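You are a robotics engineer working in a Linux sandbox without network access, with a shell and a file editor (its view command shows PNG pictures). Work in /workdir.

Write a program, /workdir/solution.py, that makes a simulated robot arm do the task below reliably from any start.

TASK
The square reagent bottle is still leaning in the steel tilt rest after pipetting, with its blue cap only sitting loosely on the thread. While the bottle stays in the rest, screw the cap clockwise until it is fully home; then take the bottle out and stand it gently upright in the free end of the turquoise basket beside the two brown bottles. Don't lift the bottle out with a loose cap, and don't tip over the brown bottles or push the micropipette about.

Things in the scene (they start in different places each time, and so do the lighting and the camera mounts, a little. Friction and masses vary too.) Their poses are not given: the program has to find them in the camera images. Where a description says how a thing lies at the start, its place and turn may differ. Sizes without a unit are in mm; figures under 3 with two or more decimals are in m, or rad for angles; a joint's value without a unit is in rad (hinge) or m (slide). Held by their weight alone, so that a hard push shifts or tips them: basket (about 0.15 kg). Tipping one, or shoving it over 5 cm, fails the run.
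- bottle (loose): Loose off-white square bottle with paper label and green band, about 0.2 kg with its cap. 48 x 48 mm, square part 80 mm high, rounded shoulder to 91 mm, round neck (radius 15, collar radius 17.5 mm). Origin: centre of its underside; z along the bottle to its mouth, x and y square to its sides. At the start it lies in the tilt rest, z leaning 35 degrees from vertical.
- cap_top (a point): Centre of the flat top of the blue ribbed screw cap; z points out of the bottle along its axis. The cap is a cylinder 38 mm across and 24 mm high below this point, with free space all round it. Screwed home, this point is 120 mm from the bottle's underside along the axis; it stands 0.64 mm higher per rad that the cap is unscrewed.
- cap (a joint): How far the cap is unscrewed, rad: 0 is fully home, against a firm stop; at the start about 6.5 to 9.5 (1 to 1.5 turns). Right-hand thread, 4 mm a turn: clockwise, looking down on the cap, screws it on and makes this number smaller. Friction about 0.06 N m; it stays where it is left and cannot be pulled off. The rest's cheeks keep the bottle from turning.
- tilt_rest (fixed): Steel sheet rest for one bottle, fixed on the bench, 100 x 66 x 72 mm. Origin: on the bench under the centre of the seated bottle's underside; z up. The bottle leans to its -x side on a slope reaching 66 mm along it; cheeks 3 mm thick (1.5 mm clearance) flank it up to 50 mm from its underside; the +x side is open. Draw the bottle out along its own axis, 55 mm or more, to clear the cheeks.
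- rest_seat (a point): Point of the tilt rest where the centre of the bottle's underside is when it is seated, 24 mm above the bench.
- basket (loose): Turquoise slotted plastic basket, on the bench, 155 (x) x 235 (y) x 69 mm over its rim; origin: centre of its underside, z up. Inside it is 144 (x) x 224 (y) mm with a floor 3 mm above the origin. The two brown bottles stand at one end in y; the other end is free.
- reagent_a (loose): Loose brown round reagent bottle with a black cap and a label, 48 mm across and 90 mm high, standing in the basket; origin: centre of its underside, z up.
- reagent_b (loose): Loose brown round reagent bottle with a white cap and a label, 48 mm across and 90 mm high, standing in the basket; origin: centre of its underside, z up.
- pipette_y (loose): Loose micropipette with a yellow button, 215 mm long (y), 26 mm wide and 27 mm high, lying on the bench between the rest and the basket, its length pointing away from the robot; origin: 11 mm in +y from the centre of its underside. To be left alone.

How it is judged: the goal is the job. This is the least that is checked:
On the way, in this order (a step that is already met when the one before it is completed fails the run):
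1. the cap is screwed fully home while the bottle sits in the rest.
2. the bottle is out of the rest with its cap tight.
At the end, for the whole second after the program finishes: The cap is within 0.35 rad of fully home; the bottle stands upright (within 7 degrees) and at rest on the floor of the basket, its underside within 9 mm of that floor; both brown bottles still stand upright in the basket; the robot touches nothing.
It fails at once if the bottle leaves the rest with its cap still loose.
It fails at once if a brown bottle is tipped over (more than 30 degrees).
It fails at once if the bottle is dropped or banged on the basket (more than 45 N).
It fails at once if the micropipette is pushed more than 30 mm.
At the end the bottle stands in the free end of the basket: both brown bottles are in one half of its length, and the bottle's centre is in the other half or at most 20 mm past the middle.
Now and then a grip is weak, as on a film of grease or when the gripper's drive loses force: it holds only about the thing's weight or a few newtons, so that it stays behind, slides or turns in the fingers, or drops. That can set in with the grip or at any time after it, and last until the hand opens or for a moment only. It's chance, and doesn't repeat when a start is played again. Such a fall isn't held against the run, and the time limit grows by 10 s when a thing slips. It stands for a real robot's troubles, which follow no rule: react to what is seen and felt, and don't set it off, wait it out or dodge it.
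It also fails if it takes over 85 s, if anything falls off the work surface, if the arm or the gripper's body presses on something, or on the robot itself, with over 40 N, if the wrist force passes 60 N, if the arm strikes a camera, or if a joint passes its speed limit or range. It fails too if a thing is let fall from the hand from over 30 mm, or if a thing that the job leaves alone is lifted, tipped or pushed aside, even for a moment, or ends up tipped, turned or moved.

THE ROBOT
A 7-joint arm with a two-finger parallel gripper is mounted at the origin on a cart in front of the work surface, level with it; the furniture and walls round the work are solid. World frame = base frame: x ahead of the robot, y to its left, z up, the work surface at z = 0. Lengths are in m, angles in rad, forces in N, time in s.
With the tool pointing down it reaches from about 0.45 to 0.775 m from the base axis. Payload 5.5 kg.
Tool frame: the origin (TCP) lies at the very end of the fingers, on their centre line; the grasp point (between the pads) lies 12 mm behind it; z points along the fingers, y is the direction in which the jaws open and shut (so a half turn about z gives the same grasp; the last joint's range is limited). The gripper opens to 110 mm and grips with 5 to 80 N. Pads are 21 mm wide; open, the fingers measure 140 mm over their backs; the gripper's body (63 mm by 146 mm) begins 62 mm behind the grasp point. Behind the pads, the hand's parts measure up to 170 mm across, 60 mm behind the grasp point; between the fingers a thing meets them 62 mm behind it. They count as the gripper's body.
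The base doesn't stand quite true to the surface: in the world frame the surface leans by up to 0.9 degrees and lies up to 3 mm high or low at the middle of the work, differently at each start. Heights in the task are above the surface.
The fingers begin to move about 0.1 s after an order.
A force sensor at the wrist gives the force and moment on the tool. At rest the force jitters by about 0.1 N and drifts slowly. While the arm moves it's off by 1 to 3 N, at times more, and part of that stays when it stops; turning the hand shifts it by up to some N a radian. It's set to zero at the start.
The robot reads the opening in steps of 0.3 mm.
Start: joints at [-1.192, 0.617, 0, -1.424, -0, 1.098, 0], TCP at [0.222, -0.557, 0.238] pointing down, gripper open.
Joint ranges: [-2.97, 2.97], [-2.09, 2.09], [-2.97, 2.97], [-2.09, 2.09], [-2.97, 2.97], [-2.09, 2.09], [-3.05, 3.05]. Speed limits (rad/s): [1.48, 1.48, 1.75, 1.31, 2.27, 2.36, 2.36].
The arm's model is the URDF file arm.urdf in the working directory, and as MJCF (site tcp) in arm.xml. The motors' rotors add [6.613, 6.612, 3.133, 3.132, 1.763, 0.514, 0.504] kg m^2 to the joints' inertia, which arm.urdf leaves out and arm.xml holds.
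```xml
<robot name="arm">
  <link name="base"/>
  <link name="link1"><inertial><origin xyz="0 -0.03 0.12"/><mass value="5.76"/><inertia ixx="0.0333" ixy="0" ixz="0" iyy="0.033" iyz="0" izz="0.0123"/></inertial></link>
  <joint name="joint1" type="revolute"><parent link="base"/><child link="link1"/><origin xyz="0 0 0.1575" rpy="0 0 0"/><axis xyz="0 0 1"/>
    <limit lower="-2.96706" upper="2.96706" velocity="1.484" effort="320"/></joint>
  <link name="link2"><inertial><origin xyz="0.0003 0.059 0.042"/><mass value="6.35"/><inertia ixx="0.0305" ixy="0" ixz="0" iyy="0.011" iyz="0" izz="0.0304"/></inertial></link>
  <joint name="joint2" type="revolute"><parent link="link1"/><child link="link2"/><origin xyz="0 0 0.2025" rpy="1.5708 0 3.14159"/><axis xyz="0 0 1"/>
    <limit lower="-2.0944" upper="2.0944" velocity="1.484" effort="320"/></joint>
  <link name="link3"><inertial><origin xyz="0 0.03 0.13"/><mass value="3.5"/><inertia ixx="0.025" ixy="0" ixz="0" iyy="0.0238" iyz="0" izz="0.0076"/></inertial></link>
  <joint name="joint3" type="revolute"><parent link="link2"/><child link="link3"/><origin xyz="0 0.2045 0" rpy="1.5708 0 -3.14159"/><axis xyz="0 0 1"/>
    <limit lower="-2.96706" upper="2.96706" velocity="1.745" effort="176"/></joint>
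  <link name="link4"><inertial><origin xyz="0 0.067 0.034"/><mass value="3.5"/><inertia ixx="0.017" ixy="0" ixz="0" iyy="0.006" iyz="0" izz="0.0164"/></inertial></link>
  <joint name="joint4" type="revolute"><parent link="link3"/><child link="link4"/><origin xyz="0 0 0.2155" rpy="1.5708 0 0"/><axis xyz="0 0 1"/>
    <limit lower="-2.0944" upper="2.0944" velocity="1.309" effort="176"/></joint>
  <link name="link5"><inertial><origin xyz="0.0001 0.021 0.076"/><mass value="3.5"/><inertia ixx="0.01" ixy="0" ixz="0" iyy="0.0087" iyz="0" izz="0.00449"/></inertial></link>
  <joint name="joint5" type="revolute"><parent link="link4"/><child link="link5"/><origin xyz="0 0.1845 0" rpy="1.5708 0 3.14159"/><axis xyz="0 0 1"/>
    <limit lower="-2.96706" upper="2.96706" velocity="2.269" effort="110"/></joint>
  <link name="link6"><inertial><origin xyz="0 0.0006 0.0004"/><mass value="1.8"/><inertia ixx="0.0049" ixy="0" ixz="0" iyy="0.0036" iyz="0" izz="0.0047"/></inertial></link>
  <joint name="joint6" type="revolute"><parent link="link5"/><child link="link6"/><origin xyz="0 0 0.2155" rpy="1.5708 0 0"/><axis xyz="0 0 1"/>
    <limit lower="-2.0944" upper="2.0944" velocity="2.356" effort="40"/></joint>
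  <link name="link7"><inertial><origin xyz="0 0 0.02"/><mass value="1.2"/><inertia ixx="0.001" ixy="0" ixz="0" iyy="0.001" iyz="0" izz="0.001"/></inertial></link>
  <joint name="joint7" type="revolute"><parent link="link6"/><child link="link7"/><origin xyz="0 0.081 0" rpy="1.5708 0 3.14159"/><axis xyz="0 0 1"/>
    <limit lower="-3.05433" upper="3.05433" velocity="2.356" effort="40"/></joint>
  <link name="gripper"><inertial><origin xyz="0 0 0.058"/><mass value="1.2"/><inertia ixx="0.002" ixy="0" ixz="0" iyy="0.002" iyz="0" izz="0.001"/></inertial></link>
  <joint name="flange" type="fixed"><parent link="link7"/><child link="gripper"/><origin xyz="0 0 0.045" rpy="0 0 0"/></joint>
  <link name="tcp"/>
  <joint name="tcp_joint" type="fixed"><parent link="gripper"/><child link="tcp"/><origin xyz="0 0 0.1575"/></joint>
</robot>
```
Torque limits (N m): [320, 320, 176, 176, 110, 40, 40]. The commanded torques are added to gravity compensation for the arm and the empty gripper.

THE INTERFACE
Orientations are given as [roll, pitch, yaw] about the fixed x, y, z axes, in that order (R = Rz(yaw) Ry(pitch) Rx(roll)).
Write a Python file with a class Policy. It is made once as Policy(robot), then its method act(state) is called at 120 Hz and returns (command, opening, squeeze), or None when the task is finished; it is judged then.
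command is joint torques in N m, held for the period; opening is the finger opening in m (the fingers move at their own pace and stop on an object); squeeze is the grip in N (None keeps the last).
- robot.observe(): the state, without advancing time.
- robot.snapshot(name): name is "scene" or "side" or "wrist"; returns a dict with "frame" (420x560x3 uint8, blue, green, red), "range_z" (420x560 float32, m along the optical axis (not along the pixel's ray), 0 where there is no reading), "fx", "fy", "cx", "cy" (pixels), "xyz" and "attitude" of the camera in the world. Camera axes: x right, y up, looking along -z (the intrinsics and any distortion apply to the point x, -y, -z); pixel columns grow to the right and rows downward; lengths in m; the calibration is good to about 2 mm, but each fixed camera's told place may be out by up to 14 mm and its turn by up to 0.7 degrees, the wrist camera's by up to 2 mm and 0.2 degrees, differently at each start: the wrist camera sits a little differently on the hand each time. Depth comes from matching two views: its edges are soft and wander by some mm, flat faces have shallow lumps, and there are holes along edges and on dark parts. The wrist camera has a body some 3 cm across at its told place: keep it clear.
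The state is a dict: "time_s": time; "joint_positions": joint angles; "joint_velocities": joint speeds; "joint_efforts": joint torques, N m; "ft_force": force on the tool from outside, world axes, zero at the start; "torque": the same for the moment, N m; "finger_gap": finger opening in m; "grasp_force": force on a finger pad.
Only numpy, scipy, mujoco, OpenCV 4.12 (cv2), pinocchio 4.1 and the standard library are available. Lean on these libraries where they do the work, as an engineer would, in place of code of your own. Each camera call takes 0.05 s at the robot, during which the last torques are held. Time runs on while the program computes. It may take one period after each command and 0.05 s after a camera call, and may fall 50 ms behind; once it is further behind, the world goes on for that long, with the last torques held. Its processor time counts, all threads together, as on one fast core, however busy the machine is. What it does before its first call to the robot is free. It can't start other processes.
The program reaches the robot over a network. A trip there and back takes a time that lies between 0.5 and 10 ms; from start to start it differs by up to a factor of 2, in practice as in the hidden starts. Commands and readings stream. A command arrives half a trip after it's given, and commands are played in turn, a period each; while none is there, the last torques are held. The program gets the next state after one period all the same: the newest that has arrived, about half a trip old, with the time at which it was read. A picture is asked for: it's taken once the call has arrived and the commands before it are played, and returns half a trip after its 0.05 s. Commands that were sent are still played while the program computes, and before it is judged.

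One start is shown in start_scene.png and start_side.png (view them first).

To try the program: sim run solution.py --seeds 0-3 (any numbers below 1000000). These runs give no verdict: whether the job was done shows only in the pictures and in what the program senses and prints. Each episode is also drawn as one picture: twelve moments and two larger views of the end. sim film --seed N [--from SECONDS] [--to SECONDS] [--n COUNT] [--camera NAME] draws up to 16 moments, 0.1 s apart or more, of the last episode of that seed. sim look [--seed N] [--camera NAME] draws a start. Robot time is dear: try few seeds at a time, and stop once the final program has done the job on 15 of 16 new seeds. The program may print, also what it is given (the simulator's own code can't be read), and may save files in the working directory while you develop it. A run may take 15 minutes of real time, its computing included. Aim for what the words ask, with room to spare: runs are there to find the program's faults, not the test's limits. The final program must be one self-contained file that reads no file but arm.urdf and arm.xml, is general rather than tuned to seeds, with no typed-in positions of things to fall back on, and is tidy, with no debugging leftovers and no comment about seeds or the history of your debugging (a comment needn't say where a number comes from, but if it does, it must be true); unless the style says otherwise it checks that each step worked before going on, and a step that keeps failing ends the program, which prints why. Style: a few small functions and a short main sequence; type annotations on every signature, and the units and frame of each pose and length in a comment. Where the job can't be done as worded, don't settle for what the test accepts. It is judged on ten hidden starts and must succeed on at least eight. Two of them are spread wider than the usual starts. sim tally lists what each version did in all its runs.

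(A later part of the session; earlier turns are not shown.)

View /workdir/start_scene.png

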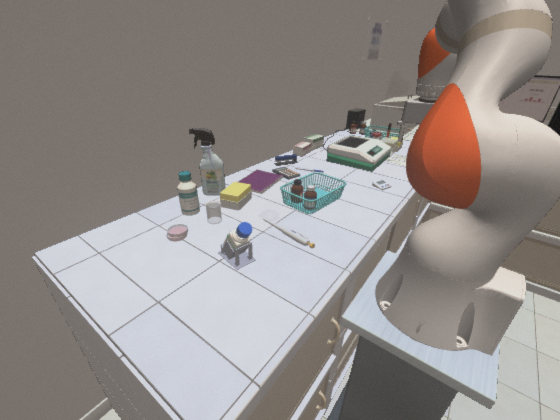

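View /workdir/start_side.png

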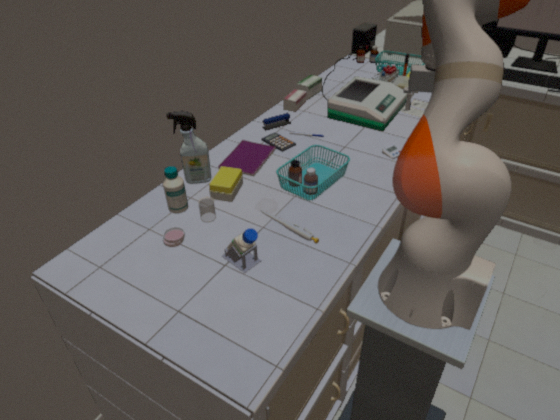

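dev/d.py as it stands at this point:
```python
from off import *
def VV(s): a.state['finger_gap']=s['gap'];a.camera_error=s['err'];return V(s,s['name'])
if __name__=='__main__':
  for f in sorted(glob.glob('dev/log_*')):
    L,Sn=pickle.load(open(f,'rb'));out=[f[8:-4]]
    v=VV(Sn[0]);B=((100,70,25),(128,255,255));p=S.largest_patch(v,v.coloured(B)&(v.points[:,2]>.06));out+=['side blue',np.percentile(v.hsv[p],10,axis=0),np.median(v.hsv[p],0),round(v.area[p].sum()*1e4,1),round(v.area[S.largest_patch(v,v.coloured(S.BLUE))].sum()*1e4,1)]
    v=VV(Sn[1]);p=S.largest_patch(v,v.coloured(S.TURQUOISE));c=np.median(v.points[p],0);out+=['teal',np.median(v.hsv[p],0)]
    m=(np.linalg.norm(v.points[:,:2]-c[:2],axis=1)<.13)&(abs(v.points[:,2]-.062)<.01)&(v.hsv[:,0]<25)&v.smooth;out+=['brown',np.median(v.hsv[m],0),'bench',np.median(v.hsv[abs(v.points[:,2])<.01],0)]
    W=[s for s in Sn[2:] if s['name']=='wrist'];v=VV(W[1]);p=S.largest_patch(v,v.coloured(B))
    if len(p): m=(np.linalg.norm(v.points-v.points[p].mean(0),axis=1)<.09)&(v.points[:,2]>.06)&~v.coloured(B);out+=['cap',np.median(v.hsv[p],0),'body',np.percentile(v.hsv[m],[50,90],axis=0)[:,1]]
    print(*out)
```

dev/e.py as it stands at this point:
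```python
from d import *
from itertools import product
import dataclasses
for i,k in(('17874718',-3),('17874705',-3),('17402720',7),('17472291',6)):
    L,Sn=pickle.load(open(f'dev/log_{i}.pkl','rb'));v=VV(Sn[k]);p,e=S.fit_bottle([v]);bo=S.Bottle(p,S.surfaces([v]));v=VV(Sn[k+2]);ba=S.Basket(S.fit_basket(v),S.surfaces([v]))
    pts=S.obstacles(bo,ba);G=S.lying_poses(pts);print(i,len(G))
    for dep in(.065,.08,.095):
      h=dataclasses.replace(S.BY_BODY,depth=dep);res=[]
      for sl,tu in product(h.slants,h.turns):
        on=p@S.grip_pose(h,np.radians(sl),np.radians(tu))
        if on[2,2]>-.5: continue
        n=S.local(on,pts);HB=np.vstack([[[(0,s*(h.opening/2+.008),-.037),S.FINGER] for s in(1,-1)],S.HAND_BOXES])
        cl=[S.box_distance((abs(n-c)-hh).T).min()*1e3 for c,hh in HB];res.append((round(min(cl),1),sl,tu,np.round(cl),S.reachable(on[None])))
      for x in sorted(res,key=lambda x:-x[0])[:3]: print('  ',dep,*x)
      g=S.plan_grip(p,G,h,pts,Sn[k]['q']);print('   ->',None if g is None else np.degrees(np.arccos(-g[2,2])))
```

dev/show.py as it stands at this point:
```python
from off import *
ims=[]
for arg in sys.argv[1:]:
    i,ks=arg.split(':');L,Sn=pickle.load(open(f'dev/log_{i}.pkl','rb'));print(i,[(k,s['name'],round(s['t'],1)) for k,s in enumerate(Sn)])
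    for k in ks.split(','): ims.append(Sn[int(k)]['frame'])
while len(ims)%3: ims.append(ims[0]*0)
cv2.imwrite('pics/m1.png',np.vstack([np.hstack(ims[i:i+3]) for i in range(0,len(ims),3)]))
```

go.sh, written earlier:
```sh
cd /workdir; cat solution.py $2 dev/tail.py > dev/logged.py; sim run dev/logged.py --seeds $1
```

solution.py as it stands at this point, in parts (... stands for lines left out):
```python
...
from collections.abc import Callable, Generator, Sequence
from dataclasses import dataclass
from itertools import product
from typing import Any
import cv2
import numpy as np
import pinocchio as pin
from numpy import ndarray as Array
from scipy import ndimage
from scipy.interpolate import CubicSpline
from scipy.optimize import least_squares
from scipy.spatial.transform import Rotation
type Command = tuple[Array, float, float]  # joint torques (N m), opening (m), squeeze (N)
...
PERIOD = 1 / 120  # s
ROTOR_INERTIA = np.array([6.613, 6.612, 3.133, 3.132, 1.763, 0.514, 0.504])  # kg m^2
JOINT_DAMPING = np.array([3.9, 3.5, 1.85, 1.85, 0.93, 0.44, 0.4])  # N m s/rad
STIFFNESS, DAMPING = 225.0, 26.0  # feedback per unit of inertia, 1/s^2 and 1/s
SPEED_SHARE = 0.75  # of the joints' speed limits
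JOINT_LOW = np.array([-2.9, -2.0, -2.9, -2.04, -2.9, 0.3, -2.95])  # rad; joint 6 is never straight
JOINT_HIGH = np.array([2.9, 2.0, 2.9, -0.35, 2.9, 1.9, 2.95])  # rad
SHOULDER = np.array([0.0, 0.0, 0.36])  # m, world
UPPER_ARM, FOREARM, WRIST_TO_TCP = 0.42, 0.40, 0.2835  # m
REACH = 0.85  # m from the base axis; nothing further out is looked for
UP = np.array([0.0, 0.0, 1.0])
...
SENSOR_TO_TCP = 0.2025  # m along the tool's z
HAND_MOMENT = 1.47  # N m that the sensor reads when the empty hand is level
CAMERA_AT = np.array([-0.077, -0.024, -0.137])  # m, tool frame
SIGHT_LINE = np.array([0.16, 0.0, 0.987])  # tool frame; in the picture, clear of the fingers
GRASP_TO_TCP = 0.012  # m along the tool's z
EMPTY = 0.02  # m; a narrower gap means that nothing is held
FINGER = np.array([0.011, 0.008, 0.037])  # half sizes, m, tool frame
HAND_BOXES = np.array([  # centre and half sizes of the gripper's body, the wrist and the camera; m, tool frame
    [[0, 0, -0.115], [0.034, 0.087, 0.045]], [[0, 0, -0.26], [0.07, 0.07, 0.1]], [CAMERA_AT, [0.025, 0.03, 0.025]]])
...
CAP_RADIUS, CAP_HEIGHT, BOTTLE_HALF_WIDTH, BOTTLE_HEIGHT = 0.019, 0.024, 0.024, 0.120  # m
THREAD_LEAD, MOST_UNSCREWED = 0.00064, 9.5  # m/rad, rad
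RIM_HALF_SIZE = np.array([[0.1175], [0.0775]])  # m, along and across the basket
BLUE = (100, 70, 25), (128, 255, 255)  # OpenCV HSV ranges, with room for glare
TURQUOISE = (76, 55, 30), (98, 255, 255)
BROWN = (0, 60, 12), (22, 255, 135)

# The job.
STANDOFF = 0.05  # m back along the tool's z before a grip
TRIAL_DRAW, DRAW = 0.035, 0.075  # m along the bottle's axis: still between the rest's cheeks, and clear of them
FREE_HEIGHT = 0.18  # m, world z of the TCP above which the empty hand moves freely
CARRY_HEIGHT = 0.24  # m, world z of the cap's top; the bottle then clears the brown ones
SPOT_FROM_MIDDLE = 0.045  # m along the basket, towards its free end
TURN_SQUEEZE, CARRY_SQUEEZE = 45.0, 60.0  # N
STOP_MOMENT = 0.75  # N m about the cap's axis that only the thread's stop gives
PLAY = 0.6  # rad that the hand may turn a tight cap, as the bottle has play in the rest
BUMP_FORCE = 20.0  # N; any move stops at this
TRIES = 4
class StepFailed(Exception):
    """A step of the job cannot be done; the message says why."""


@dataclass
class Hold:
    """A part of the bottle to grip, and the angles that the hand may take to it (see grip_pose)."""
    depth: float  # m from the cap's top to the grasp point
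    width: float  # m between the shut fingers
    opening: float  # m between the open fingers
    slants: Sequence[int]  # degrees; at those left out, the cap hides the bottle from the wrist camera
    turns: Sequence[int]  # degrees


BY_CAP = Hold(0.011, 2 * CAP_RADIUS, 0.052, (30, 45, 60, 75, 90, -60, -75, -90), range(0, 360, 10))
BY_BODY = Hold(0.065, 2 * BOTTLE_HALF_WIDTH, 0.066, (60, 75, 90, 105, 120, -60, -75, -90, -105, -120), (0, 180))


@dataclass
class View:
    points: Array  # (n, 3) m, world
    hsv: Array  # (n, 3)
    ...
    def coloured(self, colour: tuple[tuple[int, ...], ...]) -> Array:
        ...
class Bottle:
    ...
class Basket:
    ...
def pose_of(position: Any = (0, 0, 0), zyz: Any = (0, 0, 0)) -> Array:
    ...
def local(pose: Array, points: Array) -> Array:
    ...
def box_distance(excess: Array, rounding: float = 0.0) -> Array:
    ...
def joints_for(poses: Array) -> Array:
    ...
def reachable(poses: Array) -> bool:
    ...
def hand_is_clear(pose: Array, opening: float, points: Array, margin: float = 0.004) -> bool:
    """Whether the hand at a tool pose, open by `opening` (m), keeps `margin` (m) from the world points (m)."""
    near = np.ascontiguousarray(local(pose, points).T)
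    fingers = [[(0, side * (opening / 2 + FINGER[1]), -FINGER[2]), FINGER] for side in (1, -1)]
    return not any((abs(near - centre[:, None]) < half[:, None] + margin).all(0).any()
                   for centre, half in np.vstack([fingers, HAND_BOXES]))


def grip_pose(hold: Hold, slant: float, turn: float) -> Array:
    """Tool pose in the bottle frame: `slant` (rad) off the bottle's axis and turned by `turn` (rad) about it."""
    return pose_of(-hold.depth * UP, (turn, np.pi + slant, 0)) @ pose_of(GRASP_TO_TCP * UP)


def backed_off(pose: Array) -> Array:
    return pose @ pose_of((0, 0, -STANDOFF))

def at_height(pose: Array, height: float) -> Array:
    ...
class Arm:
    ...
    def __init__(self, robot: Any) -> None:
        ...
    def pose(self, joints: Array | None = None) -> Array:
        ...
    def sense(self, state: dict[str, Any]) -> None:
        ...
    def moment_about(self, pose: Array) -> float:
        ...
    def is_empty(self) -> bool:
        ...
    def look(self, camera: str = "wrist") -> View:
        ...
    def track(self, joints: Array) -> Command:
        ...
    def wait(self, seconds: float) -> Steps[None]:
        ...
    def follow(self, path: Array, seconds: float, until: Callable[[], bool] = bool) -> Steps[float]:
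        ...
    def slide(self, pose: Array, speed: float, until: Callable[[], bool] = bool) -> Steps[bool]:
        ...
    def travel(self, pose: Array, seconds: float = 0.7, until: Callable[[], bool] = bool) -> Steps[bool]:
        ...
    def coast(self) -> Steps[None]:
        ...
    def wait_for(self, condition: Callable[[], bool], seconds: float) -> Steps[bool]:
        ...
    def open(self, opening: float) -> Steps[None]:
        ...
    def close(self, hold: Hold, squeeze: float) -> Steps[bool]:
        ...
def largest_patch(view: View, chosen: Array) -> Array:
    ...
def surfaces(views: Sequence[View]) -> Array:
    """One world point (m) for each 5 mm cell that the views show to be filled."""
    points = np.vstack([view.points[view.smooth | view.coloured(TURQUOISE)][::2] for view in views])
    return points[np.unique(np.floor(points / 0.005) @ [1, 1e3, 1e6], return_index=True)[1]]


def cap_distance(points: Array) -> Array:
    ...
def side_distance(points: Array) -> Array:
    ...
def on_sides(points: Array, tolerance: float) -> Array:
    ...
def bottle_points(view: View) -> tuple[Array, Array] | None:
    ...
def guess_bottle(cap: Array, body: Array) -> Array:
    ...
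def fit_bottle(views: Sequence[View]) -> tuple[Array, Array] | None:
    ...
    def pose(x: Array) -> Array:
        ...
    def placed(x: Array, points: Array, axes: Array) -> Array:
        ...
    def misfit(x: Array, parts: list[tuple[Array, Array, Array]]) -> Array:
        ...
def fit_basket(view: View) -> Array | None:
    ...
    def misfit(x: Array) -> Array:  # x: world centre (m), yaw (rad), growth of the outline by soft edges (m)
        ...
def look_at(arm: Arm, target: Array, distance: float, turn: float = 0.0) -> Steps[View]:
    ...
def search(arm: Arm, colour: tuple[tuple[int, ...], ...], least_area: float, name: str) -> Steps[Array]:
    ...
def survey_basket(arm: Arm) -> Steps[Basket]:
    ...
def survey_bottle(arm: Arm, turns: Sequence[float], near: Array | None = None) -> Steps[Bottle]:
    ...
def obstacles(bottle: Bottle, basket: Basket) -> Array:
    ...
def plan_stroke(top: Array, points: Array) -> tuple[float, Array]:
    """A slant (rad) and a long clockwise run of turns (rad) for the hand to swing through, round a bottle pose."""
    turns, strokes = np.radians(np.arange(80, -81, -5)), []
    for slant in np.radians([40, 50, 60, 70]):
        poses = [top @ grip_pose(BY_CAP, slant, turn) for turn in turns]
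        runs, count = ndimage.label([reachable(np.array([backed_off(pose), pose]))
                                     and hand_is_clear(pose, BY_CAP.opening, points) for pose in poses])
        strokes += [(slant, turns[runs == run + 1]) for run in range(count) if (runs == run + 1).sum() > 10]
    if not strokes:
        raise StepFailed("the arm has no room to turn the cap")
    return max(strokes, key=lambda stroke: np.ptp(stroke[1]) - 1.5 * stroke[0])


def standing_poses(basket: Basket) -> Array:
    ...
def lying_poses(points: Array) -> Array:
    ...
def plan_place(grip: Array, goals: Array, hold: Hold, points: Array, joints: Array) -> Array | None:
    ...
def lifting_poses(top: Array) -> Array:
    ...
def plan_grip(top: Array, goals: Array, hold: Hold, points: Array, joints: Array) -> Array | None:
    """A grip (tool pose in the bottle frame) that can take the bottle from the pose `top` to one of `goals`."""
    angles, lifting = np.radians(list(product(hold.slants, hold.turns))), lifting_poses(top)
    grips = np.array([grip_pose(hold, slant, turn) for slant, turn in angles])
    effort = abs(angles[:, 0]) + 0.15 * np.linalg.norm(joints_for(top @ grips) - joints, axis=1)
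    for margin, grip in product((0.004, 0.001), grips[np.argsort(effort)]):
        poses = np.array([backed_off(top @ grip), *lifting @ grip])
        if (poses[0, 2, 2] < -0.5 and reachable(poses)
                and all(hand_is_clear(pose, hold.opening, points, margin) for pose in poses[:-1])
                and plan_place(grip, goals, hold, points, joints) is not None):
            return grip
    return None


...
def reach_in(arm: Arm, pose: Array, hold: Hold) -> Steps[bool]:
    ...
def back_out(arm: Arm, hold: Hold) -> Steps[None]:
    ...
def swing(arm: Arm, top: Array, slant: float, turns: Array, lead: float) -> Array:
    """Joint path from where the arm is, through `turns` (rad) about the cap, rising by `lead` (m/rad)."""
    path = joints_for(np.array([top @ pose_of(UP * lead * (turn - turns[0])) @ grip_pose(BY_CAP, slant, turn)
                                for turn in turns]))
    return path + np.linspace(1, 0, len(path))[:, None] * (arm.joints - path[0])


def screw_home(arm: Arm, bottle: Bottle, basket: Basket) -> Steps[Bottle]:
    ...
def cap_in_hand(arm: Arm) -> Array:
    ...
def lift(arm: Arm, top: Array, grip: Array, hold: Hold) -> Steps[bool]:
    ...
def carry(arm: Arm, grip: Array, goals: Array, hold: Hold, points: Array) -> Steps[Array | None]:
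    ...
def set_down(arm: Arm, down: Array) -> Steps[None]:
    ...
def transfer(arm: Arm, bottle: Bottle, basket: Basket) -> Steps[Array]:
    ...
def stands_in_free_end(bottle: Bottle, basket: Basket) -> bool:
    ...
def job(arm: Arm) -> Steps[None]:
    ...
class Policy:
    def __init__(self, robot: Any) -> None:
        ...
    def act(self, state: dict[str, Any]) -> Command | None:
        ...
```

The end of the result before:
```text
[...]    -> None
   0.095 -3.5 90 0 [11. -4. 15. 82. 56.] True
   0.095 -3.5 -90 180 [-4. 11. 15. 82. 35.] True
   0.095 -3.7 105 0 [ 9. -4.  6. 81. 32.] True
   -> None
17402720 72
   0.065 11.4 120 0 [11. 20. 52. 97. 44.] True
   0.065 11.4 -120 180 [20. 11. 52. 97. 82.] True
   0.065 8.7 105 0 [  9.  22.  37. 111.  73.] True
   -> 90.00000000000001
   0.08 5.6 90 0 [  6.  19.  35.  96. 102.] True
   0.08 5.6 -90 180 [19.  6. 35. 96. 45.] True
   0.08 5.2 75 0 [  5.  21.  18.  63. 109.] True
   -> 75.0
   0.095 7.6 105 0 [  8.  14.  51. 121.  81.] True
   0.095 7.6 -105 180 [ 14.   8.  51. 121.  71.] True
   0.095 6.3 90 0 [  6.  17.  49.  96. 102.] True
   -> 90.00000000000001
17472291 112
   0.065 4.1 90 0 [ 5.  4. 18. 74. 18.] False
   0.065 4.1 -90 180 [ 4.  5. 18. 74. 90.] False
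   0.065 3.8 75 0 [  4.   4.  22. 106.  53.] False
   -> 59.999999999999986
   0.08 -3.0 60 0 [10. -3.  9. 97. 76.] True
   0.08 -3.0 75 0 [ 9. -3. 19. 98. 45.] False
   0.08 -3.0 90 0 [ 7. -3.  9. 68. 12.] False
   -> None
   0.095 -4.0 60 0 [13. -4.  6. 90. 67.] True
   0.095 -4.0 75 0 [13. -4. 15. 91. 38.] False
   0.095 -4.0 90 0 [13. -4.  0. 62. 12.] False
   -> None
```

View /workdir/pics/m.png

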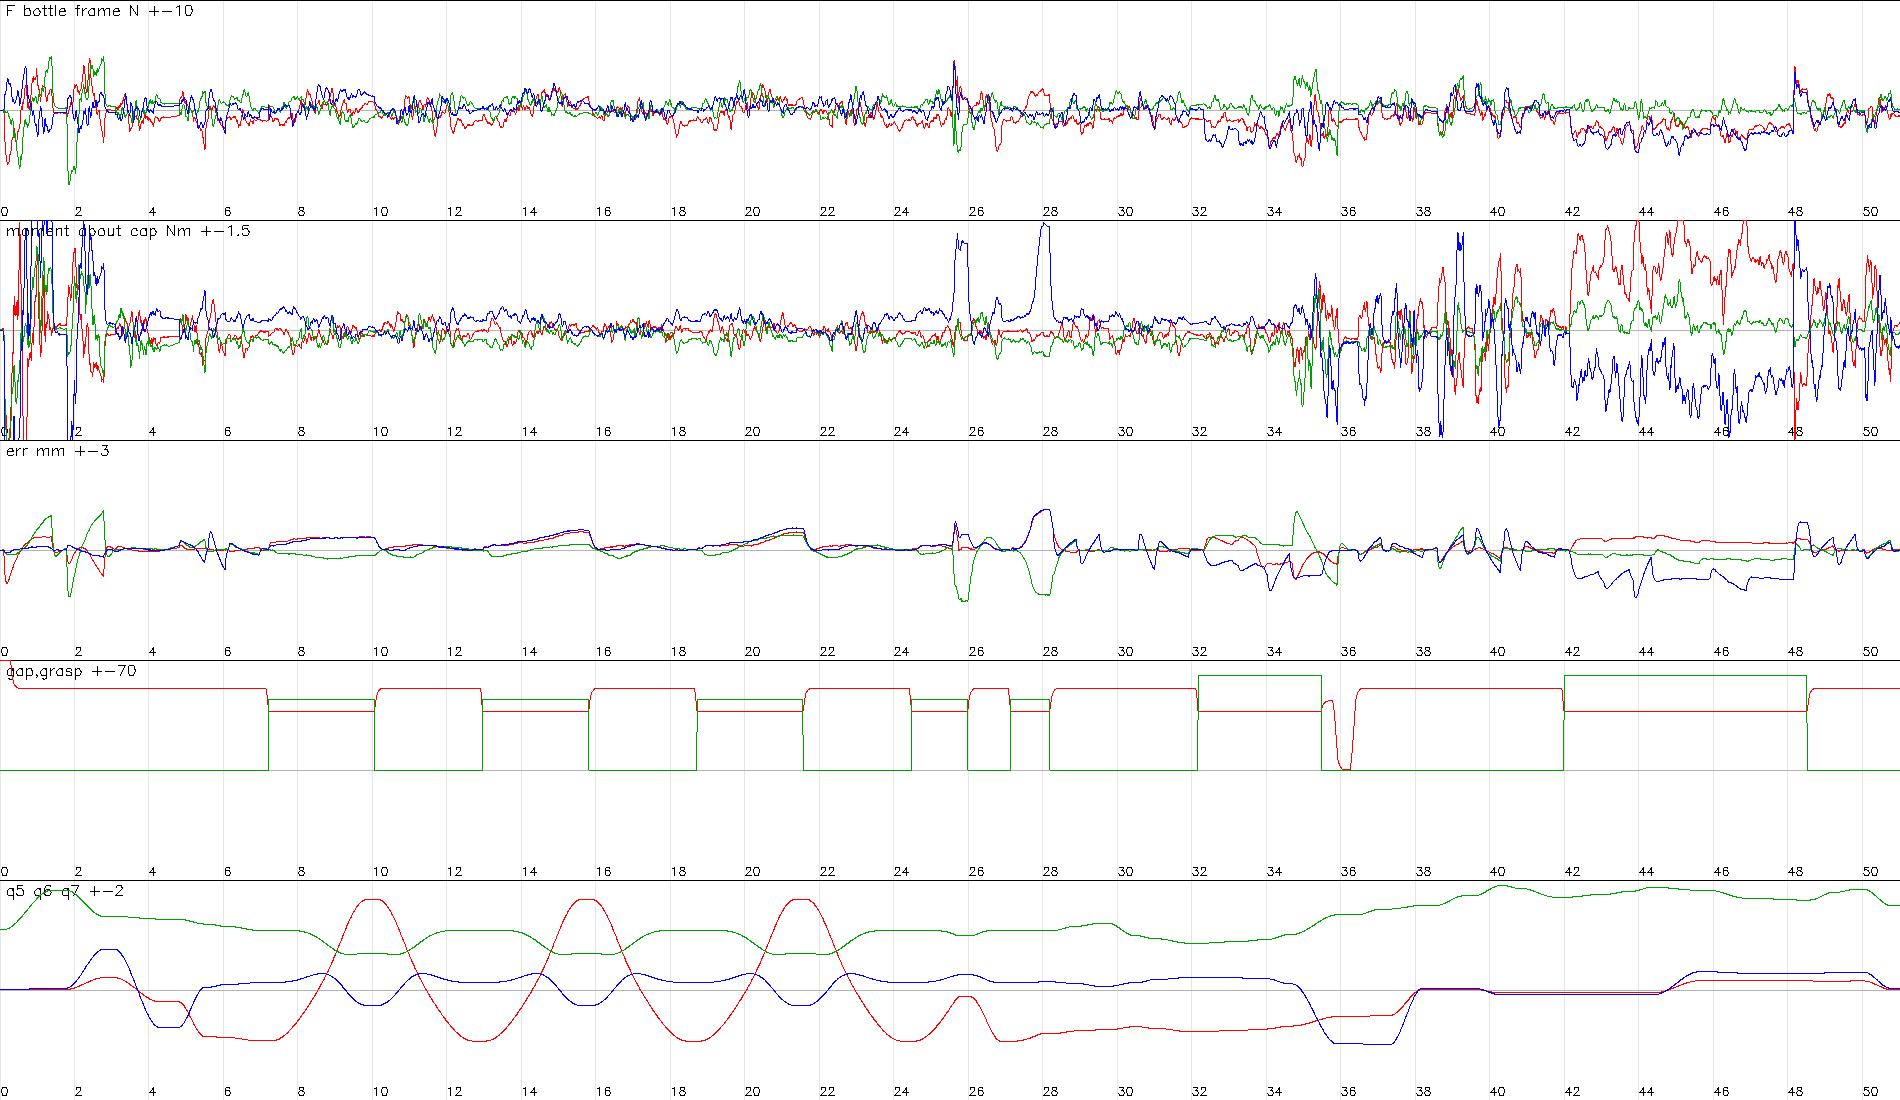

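```bash
cd /workdir; cat > dev/g.py <<'E'
from d import *
rows=[]
for i,k in(('17874718',-3),('17874705',-3)):
    L,Sn=pickle.load(open(f'dev/log_{i}.pkl','rb'));v=VV(Sn[k]);p,e=S.fit_bottle([v]);ims=[]
    for v in (v,VV(Sn[k+2])):
        im=np.zeros((400,800,3),np.uint8);n=S.local(p,v.points);m=abs(n[:,2]+.09)<.015;t=v.coloured(S.TURQUOISE)
        for mm,col in((m&v.smooth,(255,255,255)),(m&~v.smooth&t,(255,255,0)),(m&~v.smooth&~t,(0,0,255))):
            u=(n[mm,1]*3500+400).astype(int);w=(280-n[mm,0]*3500).astype(int);ok=(u>=0)&(u<799)&(w>=0)&(w<399)
            for d in(0,1): im[w[ok]+d,u[ok]]=col;im[w[ok]+d,u[ok]+1]=col
        for s in(1,-1): cv2.rectangle(im,(400+s*115,322),(400+s*171,60),(0,255,0))
        ims.append(im)
    rows.append(np.hstack(ims))
cv2.imwrite('pics/m.png',np.vstack(rows))
E
python dev/g.py
```

View /workdir/pics/m.png

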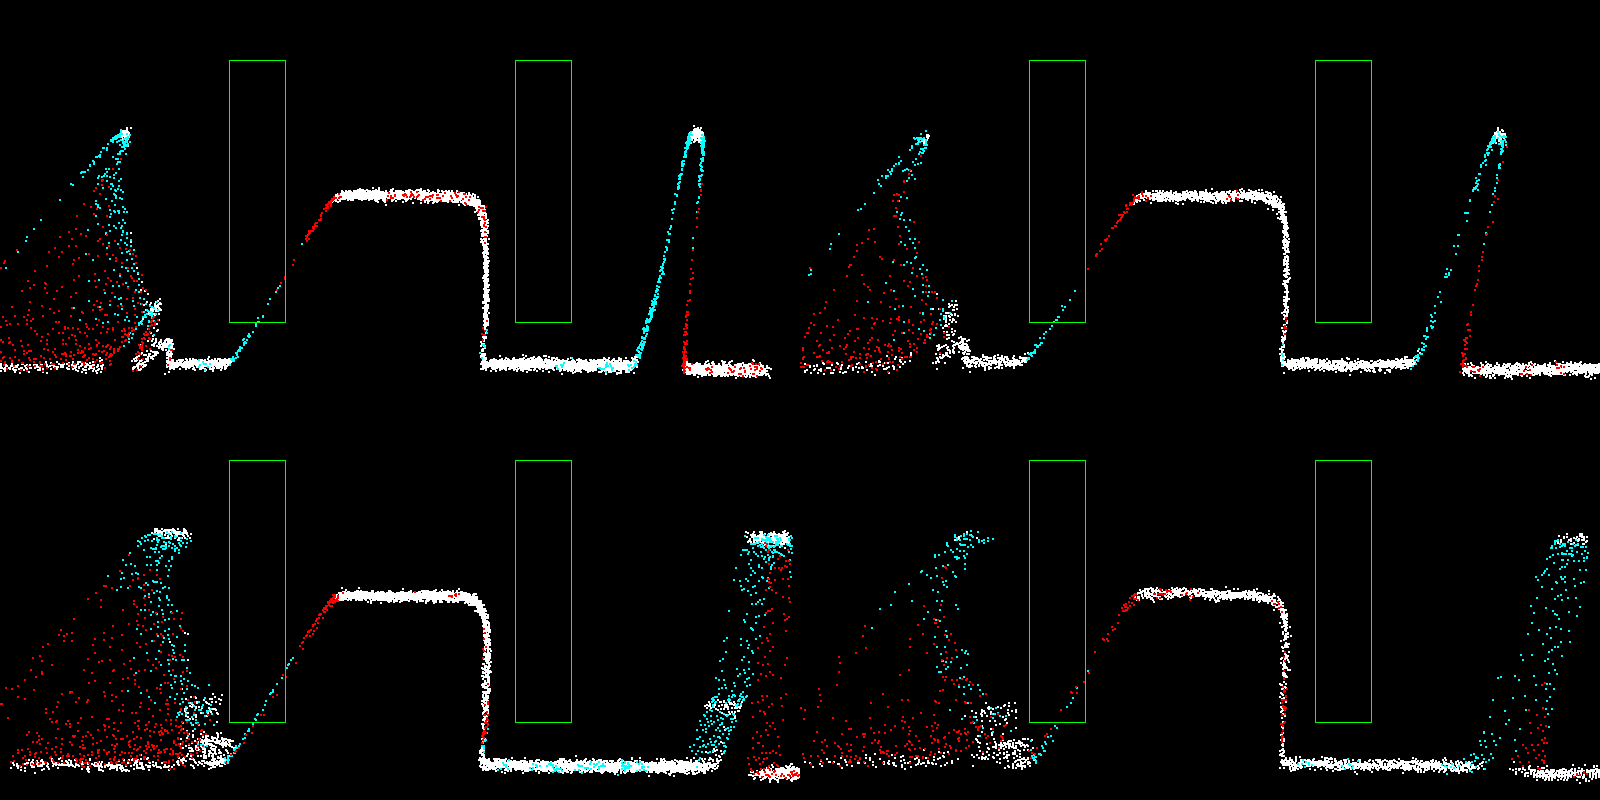

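```bash
cd /workdir; python - <<'E'
s=open('solution.py').read()
def rep(a,b,n=1):
    global s
    assert s.count(a)==n,(a,s.count(a));s=s.replace(a,b)
rep('''    points = np.vstack([view.points[view.smooth | view.coloured(TURQUOISE)][::2] for view in views])
''','''    rims = [view.coloured(TURQUOISE) & (view.points[:, 2] > 0.058) for view in views]  # too thin to be smooth
    points = np.vstack([view.points[view.smooth | rim][::2] for view, rim in zip(views, rims)])
''')
rep("    depth: float  # m from the cap's top to the grasp point\n    width","    width")
rep("    slants: Sequence[int]","    depths: Sequence[float]  # m from the cap's top to the grasp point\n    slants: Sequence[int]")
rep("Hold(0.011, 2 * CAP_RADIUS, 0.052, (","Hold(2 * CAP_RADIUS, 0.052, (CAP_DEPTH,), (")
rep("Hold(0.065, 2 * BOTTLE_HALF_WIDTH, 0.066, (60, 75, 90, 105, 120, -60, -75, -90, -105, -120), (0, 180))","Hold(2 * BOTTLE_HALF_WIDTH, 0.066, (0.08, 0.065, 0.095), (60, 75, 90, 105, -60, -75, -90, -105), (0, 180))")
rep("STANDOFF =","CAP_DEPTH = 0.011  # m from the cap's top down to where it is gripped\nSTANDOFF =")
rep('''def grip_pose(hold: Hold, slant: float, turn: float) -> Array:
    """Tool pose in the bottle frame: `slant` (rad) off the bottle's axis and turned by `turn` (rad) about it."""
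    return pose_of(-hold.depth * UP''','''def grip_pose(slant: float, turn: float, depth: float = CAP_DEPTH) -> Array:
    """Tool pose in the bottle frame: `slant` (rad) off its axis, `turn` (rad) about it, `depth` (m) down it."""
    return pose_of(-depth * UP''')
s=s.replace("grip_pose(BY_CAP, ","grip_pose(")
rep('''    angles, lifting = np.radians(list(product(hold.slants, hold.turns))), lifting_poses(top)
    grips = np.array([grip_pose(hold, slant, turn) for slant, turn in angles])
    effort = abs(angles[:, 0]) +''','''    choices = np.array(list(product(np.radians(hold.slants), np.radians(hold.turns), hold.depths)))
    grips, lifting = np.array([grip_pose(*choice) for choice in choices]), lifting_poses(top)
    effort = abs(choices[:, 0]) +''')
open('solution.py','w').write(s)
E
cat > dev/e.py <<'E'
from d import *
for i,k in(('17874718',-3),('17874705',-3),('17402720',7),('17472291',6),('17472382',7)):
    L,Sn=pickle.load(open(f'dev/log_{i}.pkl','rb'));v=VV(Sn[k]);p,e=S.fit_bottle([v]);bo=S.Bottle(p,S.surfaces([v]));v=VV(Sn[k+2]);ba=S.Basket(S.fit_basket(v),S.surfaces([v]))
    pts=S.obstacles(bo,ba);G=S.lying_poses(pts);print(i,len(G))
    for h,goals in((S.BY_CAP,S.standing_poses(ba)),(S.BY_BODY,G)):
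        g=tm(S.plan_grip,p,goals,h,pts,Sn[k]['q']);print(None if g is None else (np.degrees(np.arccos(-g[2,2])),g[2,3],S.plan_place(g,goals,h,pts,Sn[k]['q'])[:3,3]))
E
OMP_NUM_THREADS=1 python dev/e.py;  sh dev/go.sh 8 dev/inj.py | grep -v share.1 | cut -c1-140; sh dev/go.sh 10 dev/inj.py | grep -v share.1 | cut -c1-140
```

```text
17874718 76
  [plan_grip 0.16]None
  [plan_grip 0.04](np.float64(90.00000000000001), np.float64(-0.095), array([0.595, 0.353, 0.024]))
17874705 52
  [plan_grip 0.17]None
  [plan_grip 0.03](np.float64(75.0), np.float64(-0.08310582854123025), array([0.563, 0.101, 0.025]))
17402720 80
  [plan_grip 0.11]None
  [plan_grip 0.03](np.float64(75.0), np.float64(-0.08310582854123025), array([0.511, 0.372, 0.024]))
17472291 116
  [plan_grip 0.25]None
  [plan_grip 0.02](np.float64(59.999999999999986), np.float64(-0.07100000000000001), array([0.352, 0.372, 0.019]))
17472382 52
  [plan_grip 0.05](np.float64(29.99999999999998), np.float64(-0.021392304845413265), array([0.449, 0.235, 0.126]))
  [plan_grip 0.01](np.float64(59.999999999999986), np.float64(-0.07100000000000001), array([0.563, 0.101, 0.025]))
seed 8: ran (67.58 s, 0.84 s of it while the program computed)
  peaks (forces smoothed over 0.04 s; joint_speed as a share of its limit): {'wrist_N': 11.73, 'joint_speed': 0.75}
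  printed:
    2.3 survey_basket -> [454.4 122.4   3.5] tilt 0.0 yaw -93.1 | F [ 1.4  0.2 -0.3] gap 51.9
    5.2 fit_bottle -> [ 449.1 -206.9  127. ] tilt 34.4 yaw 10.2 err [-0.6  1.9  0.8] | F [ 1.5  0.4 -0.1] gap 51.9
    5.2 plan_stroke -> [ 40.  40. -80.] | F [ 1.5  0.4 -0.1] gap 51.9
       21.0 share 0.333 F [ 0.7 -0.4  4.1] gap 37.4 grip 45
       23.1 share 0.095 F [ 1.9 -0.6  2.7] gap 37.4 grip 45
    24.7 screw_home -> [ 451.6 -206.4  123.3] tilt 34.4 yaw 10.2 | F [1.6 0.7 0.1] gap 51.9
    24.7 plan_grip -> [ -5.9  -1.  -21.4] tilt 150.0 yaw -170.0 | F [1.6 0.7 0.1] gap 51.9
    27.2 cap_in_hand -> [-0.008 -0.001 -0.022] | F [1.3 0.5 0.6] gap 37.1
    28.1 cap_in_hand -> [-0.008 -0.001 -0.022] | F [ 1.5  0.5 -1.2] gap 37.1
    29.6 lift -> True | F [ 1.2  0.3 -1.7] gap 37.1
    31.0 carry -> None | F [ 1.5  1.2 -0.5] gap 0.5
    33.1 fit_bottle -> [457.4 223.7  26.4] tilt 90.3 yaw 87.4 err [-0.  0.  0.] | F [ 1.2  0.3 -0.1] gap 51.9
    33.1 stands_in_free_end -> False | F [ 1.2  0.3 -0.1] gap 51.9
    The bottle is not standing in the basket; fetching it again.
    34.3 survey_basket -> [454.5 127.8   3.3] tilt 0.0 yaw -94.1 | F [ 1.3  0.2 -0.3] gap 51.9
    34.3 plan_grip -> None | F [ 1.3  0.2 -0.3] gap 51.9
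    34.3 plan_grip -> [-12.   0. -95.] tilt 90.0 yaw 180.0 | F [ 1.3  0.2 -0.3] gap 51.9
    38.1 cap_in_hand -> [-0.085 -0.001 -0.028] | F [1.3 1.3 0.5] gap 47.5
    39.1 cap_in_hand -> [-0.085 -0.001 -0.028] | F [ 1.4  1.3 -1.7] gap 47.5
    41.1 lift -> True | F [ 1.3  1.3 -1.7] gap 47.5
    42.6 fit_bottle -> [405.9 403.  239.7] tilt 90.1 yaw 87.5 err [ 0.  0. -0.] | F [ 1.4  1.1 -1.7] gap 47.5
    42.6 carry -> [404.3 306.5  12.8] tilt 180.0 yaw -91.7 | F [ 1.4  1.1 -1.7] gap 47.5
       46.1 share 0.978 F [0.6 0.8 4.7] gap 47.5 grip 60
    46.1 set_down -> None | F [0.6 0.8 4.7] gap 47.5
    49.4 fit_bottle -> [406.  402.   23.6] tilt 90.3 yaw 88.7 err [-0. -0. -0.] | F [ 1.6  0.6 -0.2] gap 66.1
    49.4 stands_in_free_end -> False | F [ 1.6  0.6 -0.2] gap 66.1
    The bottle is not standing in the basket; fetching it again.
    50.6 survey_basket -> [454.4 127.9   3.1] tilt 0.0 yaw -94.1 | F [ 1.5  0.2 -0.1] gap 66.1
    50.6 plan_grip -> [ -8.5   0.  -19.5] tilt 135.0 yaw 180.0 | F [ 1.5  0.2 -0.1] gap 66.1
    55.4 cap_in_hand -> [-0.01  -0.001 -0.026] | F [-0.   0.7  0.6] gap 37.1
    56.4 cap_in_hand -> [-0.009 -0.001 -0.025] | F [-0.1  0.5 -1.2] gap 37.1
    58.4 lift -> True | F [-0.2  0.6 -1.5] gap 37.1
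    60.5 fit_bottle -> [451.9  83.4 241.1] tilt 0.6 yaw 55.0 err [-0. -0.  0.] | F [ 0.9 -0.2 -2.1] gap 37.1
    60.5 carry -> [444.2  87.8 102.5] tilt 135.0 yaw 145.9 | F [ 0.9 -0.2 -2.1] gap 37.1
       63.3 share 0.995 F [ 2.2 -0.5  3.5] gap 37.1 grip 60
    63.3 set_down -> None | F [ 2.2 -0.5  3.5] gap 37.1
    65.9 fit_bottle -> [451.2  83.7 123.5] tilt 0.2 yaw -146.5 err [-0.  0.  0.] | F [ 1.6  0.1 -0.2] gap 51.9
    65.9 stands_in_free_end -> True | F [ 1.6  0.1 -0.2] gap 51.9
    log 18038231
seed 8 drawn, picture: /workdir/pics/film_22_8.png
1 run
seed 10: ran (71.35 s, 0.91 s of it while the program computed)
  peaks (forces smoothed over 0.04 s; joint_speed as a share of its limit): {'wrist_N': 8.82, 'joint_speed': 0.75}
  printed:
    2.8 survey_basket -> [438.9 278.    6.5] tilt 0.0 yaw -82.0 | F [ 0.3 -0.5 -0.1] gap 51.9
    6.0 fit_bottle -> [ 420.5 -181.2  127.1] tilt 34.2 yaw -17.3 err [1.  3.  0.9] | F [ 0.2 -0.5 -0.1] gap 51.9
    6.0 plan_stroke -> [ 50.  80. -80.] | F [ 0.2 -0.5 -0.1] gap 51.9
       21.0 share 0.968 F [ 1.5 -3.1  6.6] gap 37.4 grip 45
       24.4 share 0.071 F [ 2.6 -2.9  1.2] gap 37.4 grip 45
    26.1 screw_home -> [ 423.3 -182.1  122.7] tilt 34.2 yaw -17.3 | F [ 0.3 -0.4  0.3] gap 51.9
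    26.1 plan_grip -> [ -5.5  -6.5 -19.5] tilt 135.0 yaw -130.0 | F [ 0.3 -0.4  0.3] gap 51.9
    28.6 cap_in_hand -> [-0.011 -0.001 -0.024] | F [ 0.4 -0.6  0.5] gap 37.1
    29.5 cap_in_hand -> [-0.012 -0.001 -0.024] | F [ 0.8 -0.7 -1.1] gap 37.1
    31.0 lift -> True | F [ 0.2 -0.6 -1.5] gap 37.1
    32.5 carry -> None | F [ 0.6 -0.4  0.2] gap 0.5
    34.7 fit_bottle -> [436.8 348.   30. ] tilt 89.6 yaw -95.2 err [-0.  0. -0.] | F [ 0.2 -0.8 -0.1] gap 51.9
    34.7 stands_in_free_end -> False | F [ 0.2 -0.8 -0.1] gap 51.9
    The bottle is not standing in the basket; fetching it again.
    36.1 survey_basket -> [446.9 280.8   5.3] tilt 0.0 yaw -80.2 | F [ 0.2 -0.7  0.1] gap 51.9
    36.1 plan_grip -> None | F [ 0.2 -0.7  0.1] gap 51.9
    36.1 plan_grip -> [-12.   0. -65.] tilt 90.0 yaw 180.0 | F [ 0.2 -0.7  0.1] gap 51.9
    40.3 cap_in_hand -> [-0.052 -0.002 -0.027] | F [ 0.7 -0.5  0.5] gap 47.5
    41.2 cap_in_hand -> [-0.052 -0.003 -0.027] | F [ 0.4 -0.6 -1.7] gap 47.8
    43.2 lift -> True | F [ 0.6 -0.3 -2. ] gap 47.5
    44.7 fit_bottle -> [561.2  99.5 239.1] tilt 86.9 yaw -125.6 err [ 0.  0. -0.] | F [ 0.4 -0.5 -1.7] gap 47.5
    46.2 fit_bottle -> [562.8 101.4 240.1] tilt 89.9 yaw -126.5 err [-0.  0. -0.] | F [ 0.2 -0.7 -1.9] gap 47.5
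    46.2 carry -> [525.1  50.7  17.2] tilt 176.9 yaw -126.5 | F [ 0.2 -0.7 -1.9] gap 47.5
       49.7 share 0.980 F [ 0.5 -0.2  4.3] gap 47.5 grip 60
    49.7 set_down -> None | F [ 0.5 -0.2  4.3] gap 47.5
    52.9 fit_bottle -> [562.8 100.9  23.8] tilt 90.5 yaw 53.0 err [-0.  0. -0.] | F [ 0.  -0.6  0.2] gap 66.1
    52.9 stands_in_free_end -> False | F [ 0.  -0.6  0.2] gap 66.1
    The bottle is not standing in the basket; fetching it again.
    54.0 survey_basket -> [446.9 280.9   5.5] tilt 0.0 yaw -80.1 | F [ 0.1 -0.7  0.1] gap 66.1
    54.0 plan_grip -> [-12.   0. -11.] tilt 90.0 yaw 180.0 | F [ 0.1 -0.7  0.1] gap 66.1
    57.7 cap_in_hand -> [-0.005 -0.001 -0.024] | F [ 0.5 -0.7  0.4] gap 37.1
    58.6 cap_in_hand -> [-0.005 -0.001 -0.024] | F [ 0.4 -0.7 -1.8] gap 37.1
    60.7 lift -> True | F [ 0.3 -0.6 -1.7] gap 37.1
    62.5 fit_bottle -> None | F [ 0.4  0.3 -1.6] gap 37.1
    62.5 carry -> [448.6 247.  114.5] tilt 90.0 yaw 84.6 | F [ 0.4  0.3 -1.6] gap 37.1
       65.2 share 0.987 F [ 1.9 -0.7  4. ] gap 37.1 grip 60
    65.2 set_down -> None | F [ 1.9 -0.7  4. ] gap 37.1
    69.6 fit_bottle -> [456.4 235.2 125.2] tilt 0.3 yaw 85.3 err [-0.  0.  0.] | F [ 0.1 -0.7  0.2] gap 51.9
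    69.6 stands_in_free_end -> True | F [ 0.1 -0.7  0.2] gap 51.9
    log 18159610
seed 10 drawn, picture: /workdir/pics/film_23_10.png
1 run
```

View /workdir/pics/film_23_10.png

```bash
cd /workdir; python dev/show.py 18159610:-3,-2,-1; sim film --seed 10 --from 56 --to 70 --n 12 --camera side
```

View /workdir/pics/m1.png

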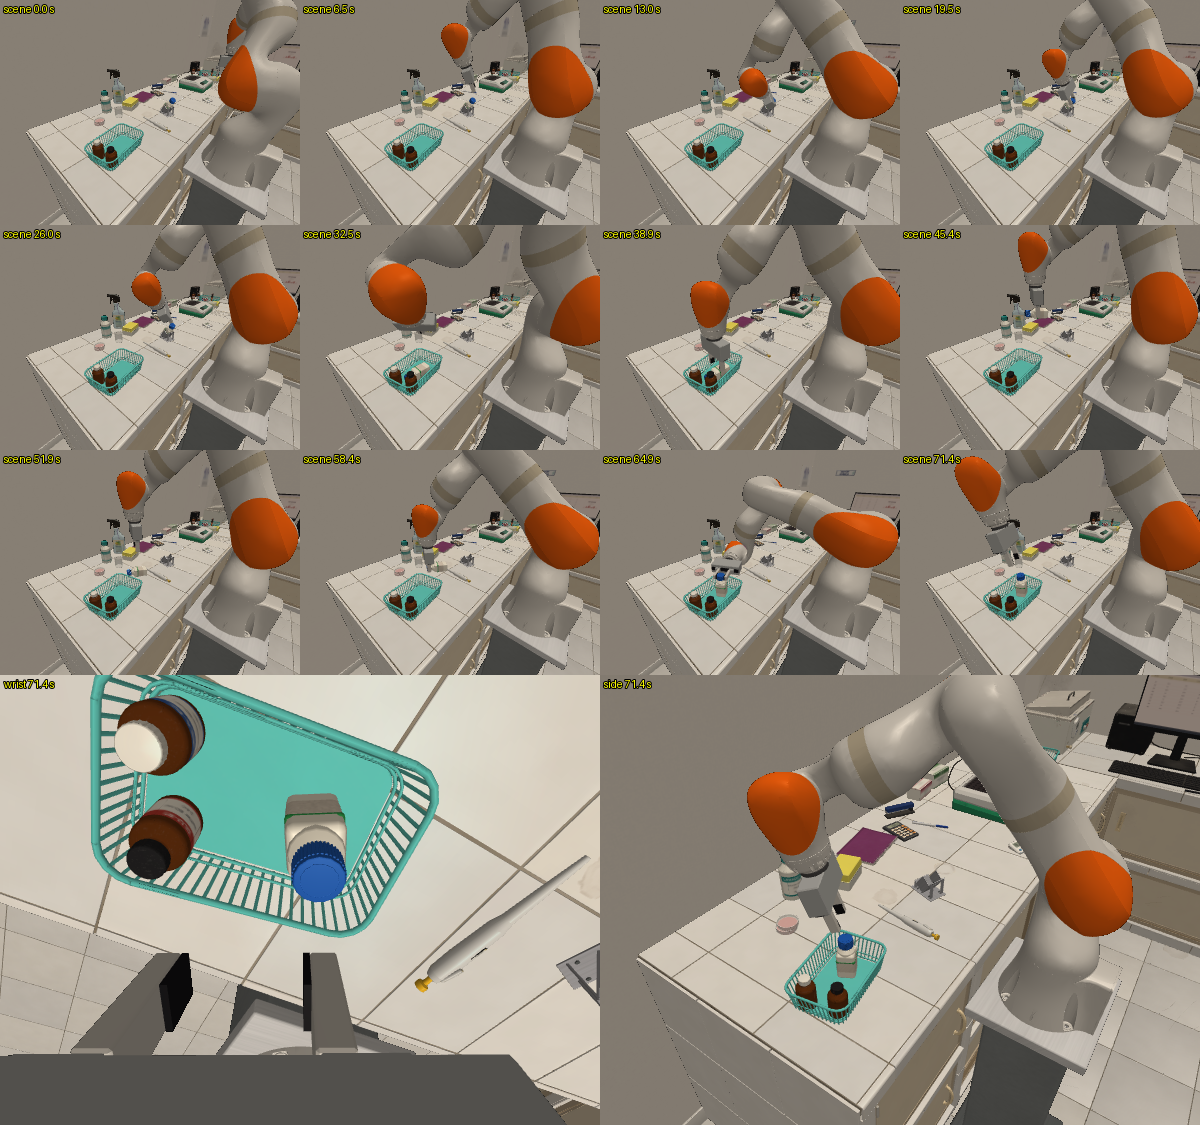

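```text
18159610 [(0, 'side', 0.0), (1, 'wrist', 2.8), (2, 'side', 2.8), (3, 'wrist', 4.6), (4, 'wrist', 6.0), (5, 'wrist', 28.6), (6, 'wrist', 29.5), (7, 'wrist', 34.7), (8, 'side', 34.7), (9, 'wrist', 36.1), (10, 'wrist', 40.3), (11, 'wrist', 41.2), (12, 'wrist', 44.7), (13, 'wrist', 46.2), (14, 'wrist', 52.9), (15, 'side', 52.9), (16, 'wrist', 54.0), (17, 'wrist', 57.7), (18, 'wrist', 58.6), (19, 'wrist', 62.5), (20, 'wrist', 69.6)]
picture: /workdir/pics/part_0_10.png
```

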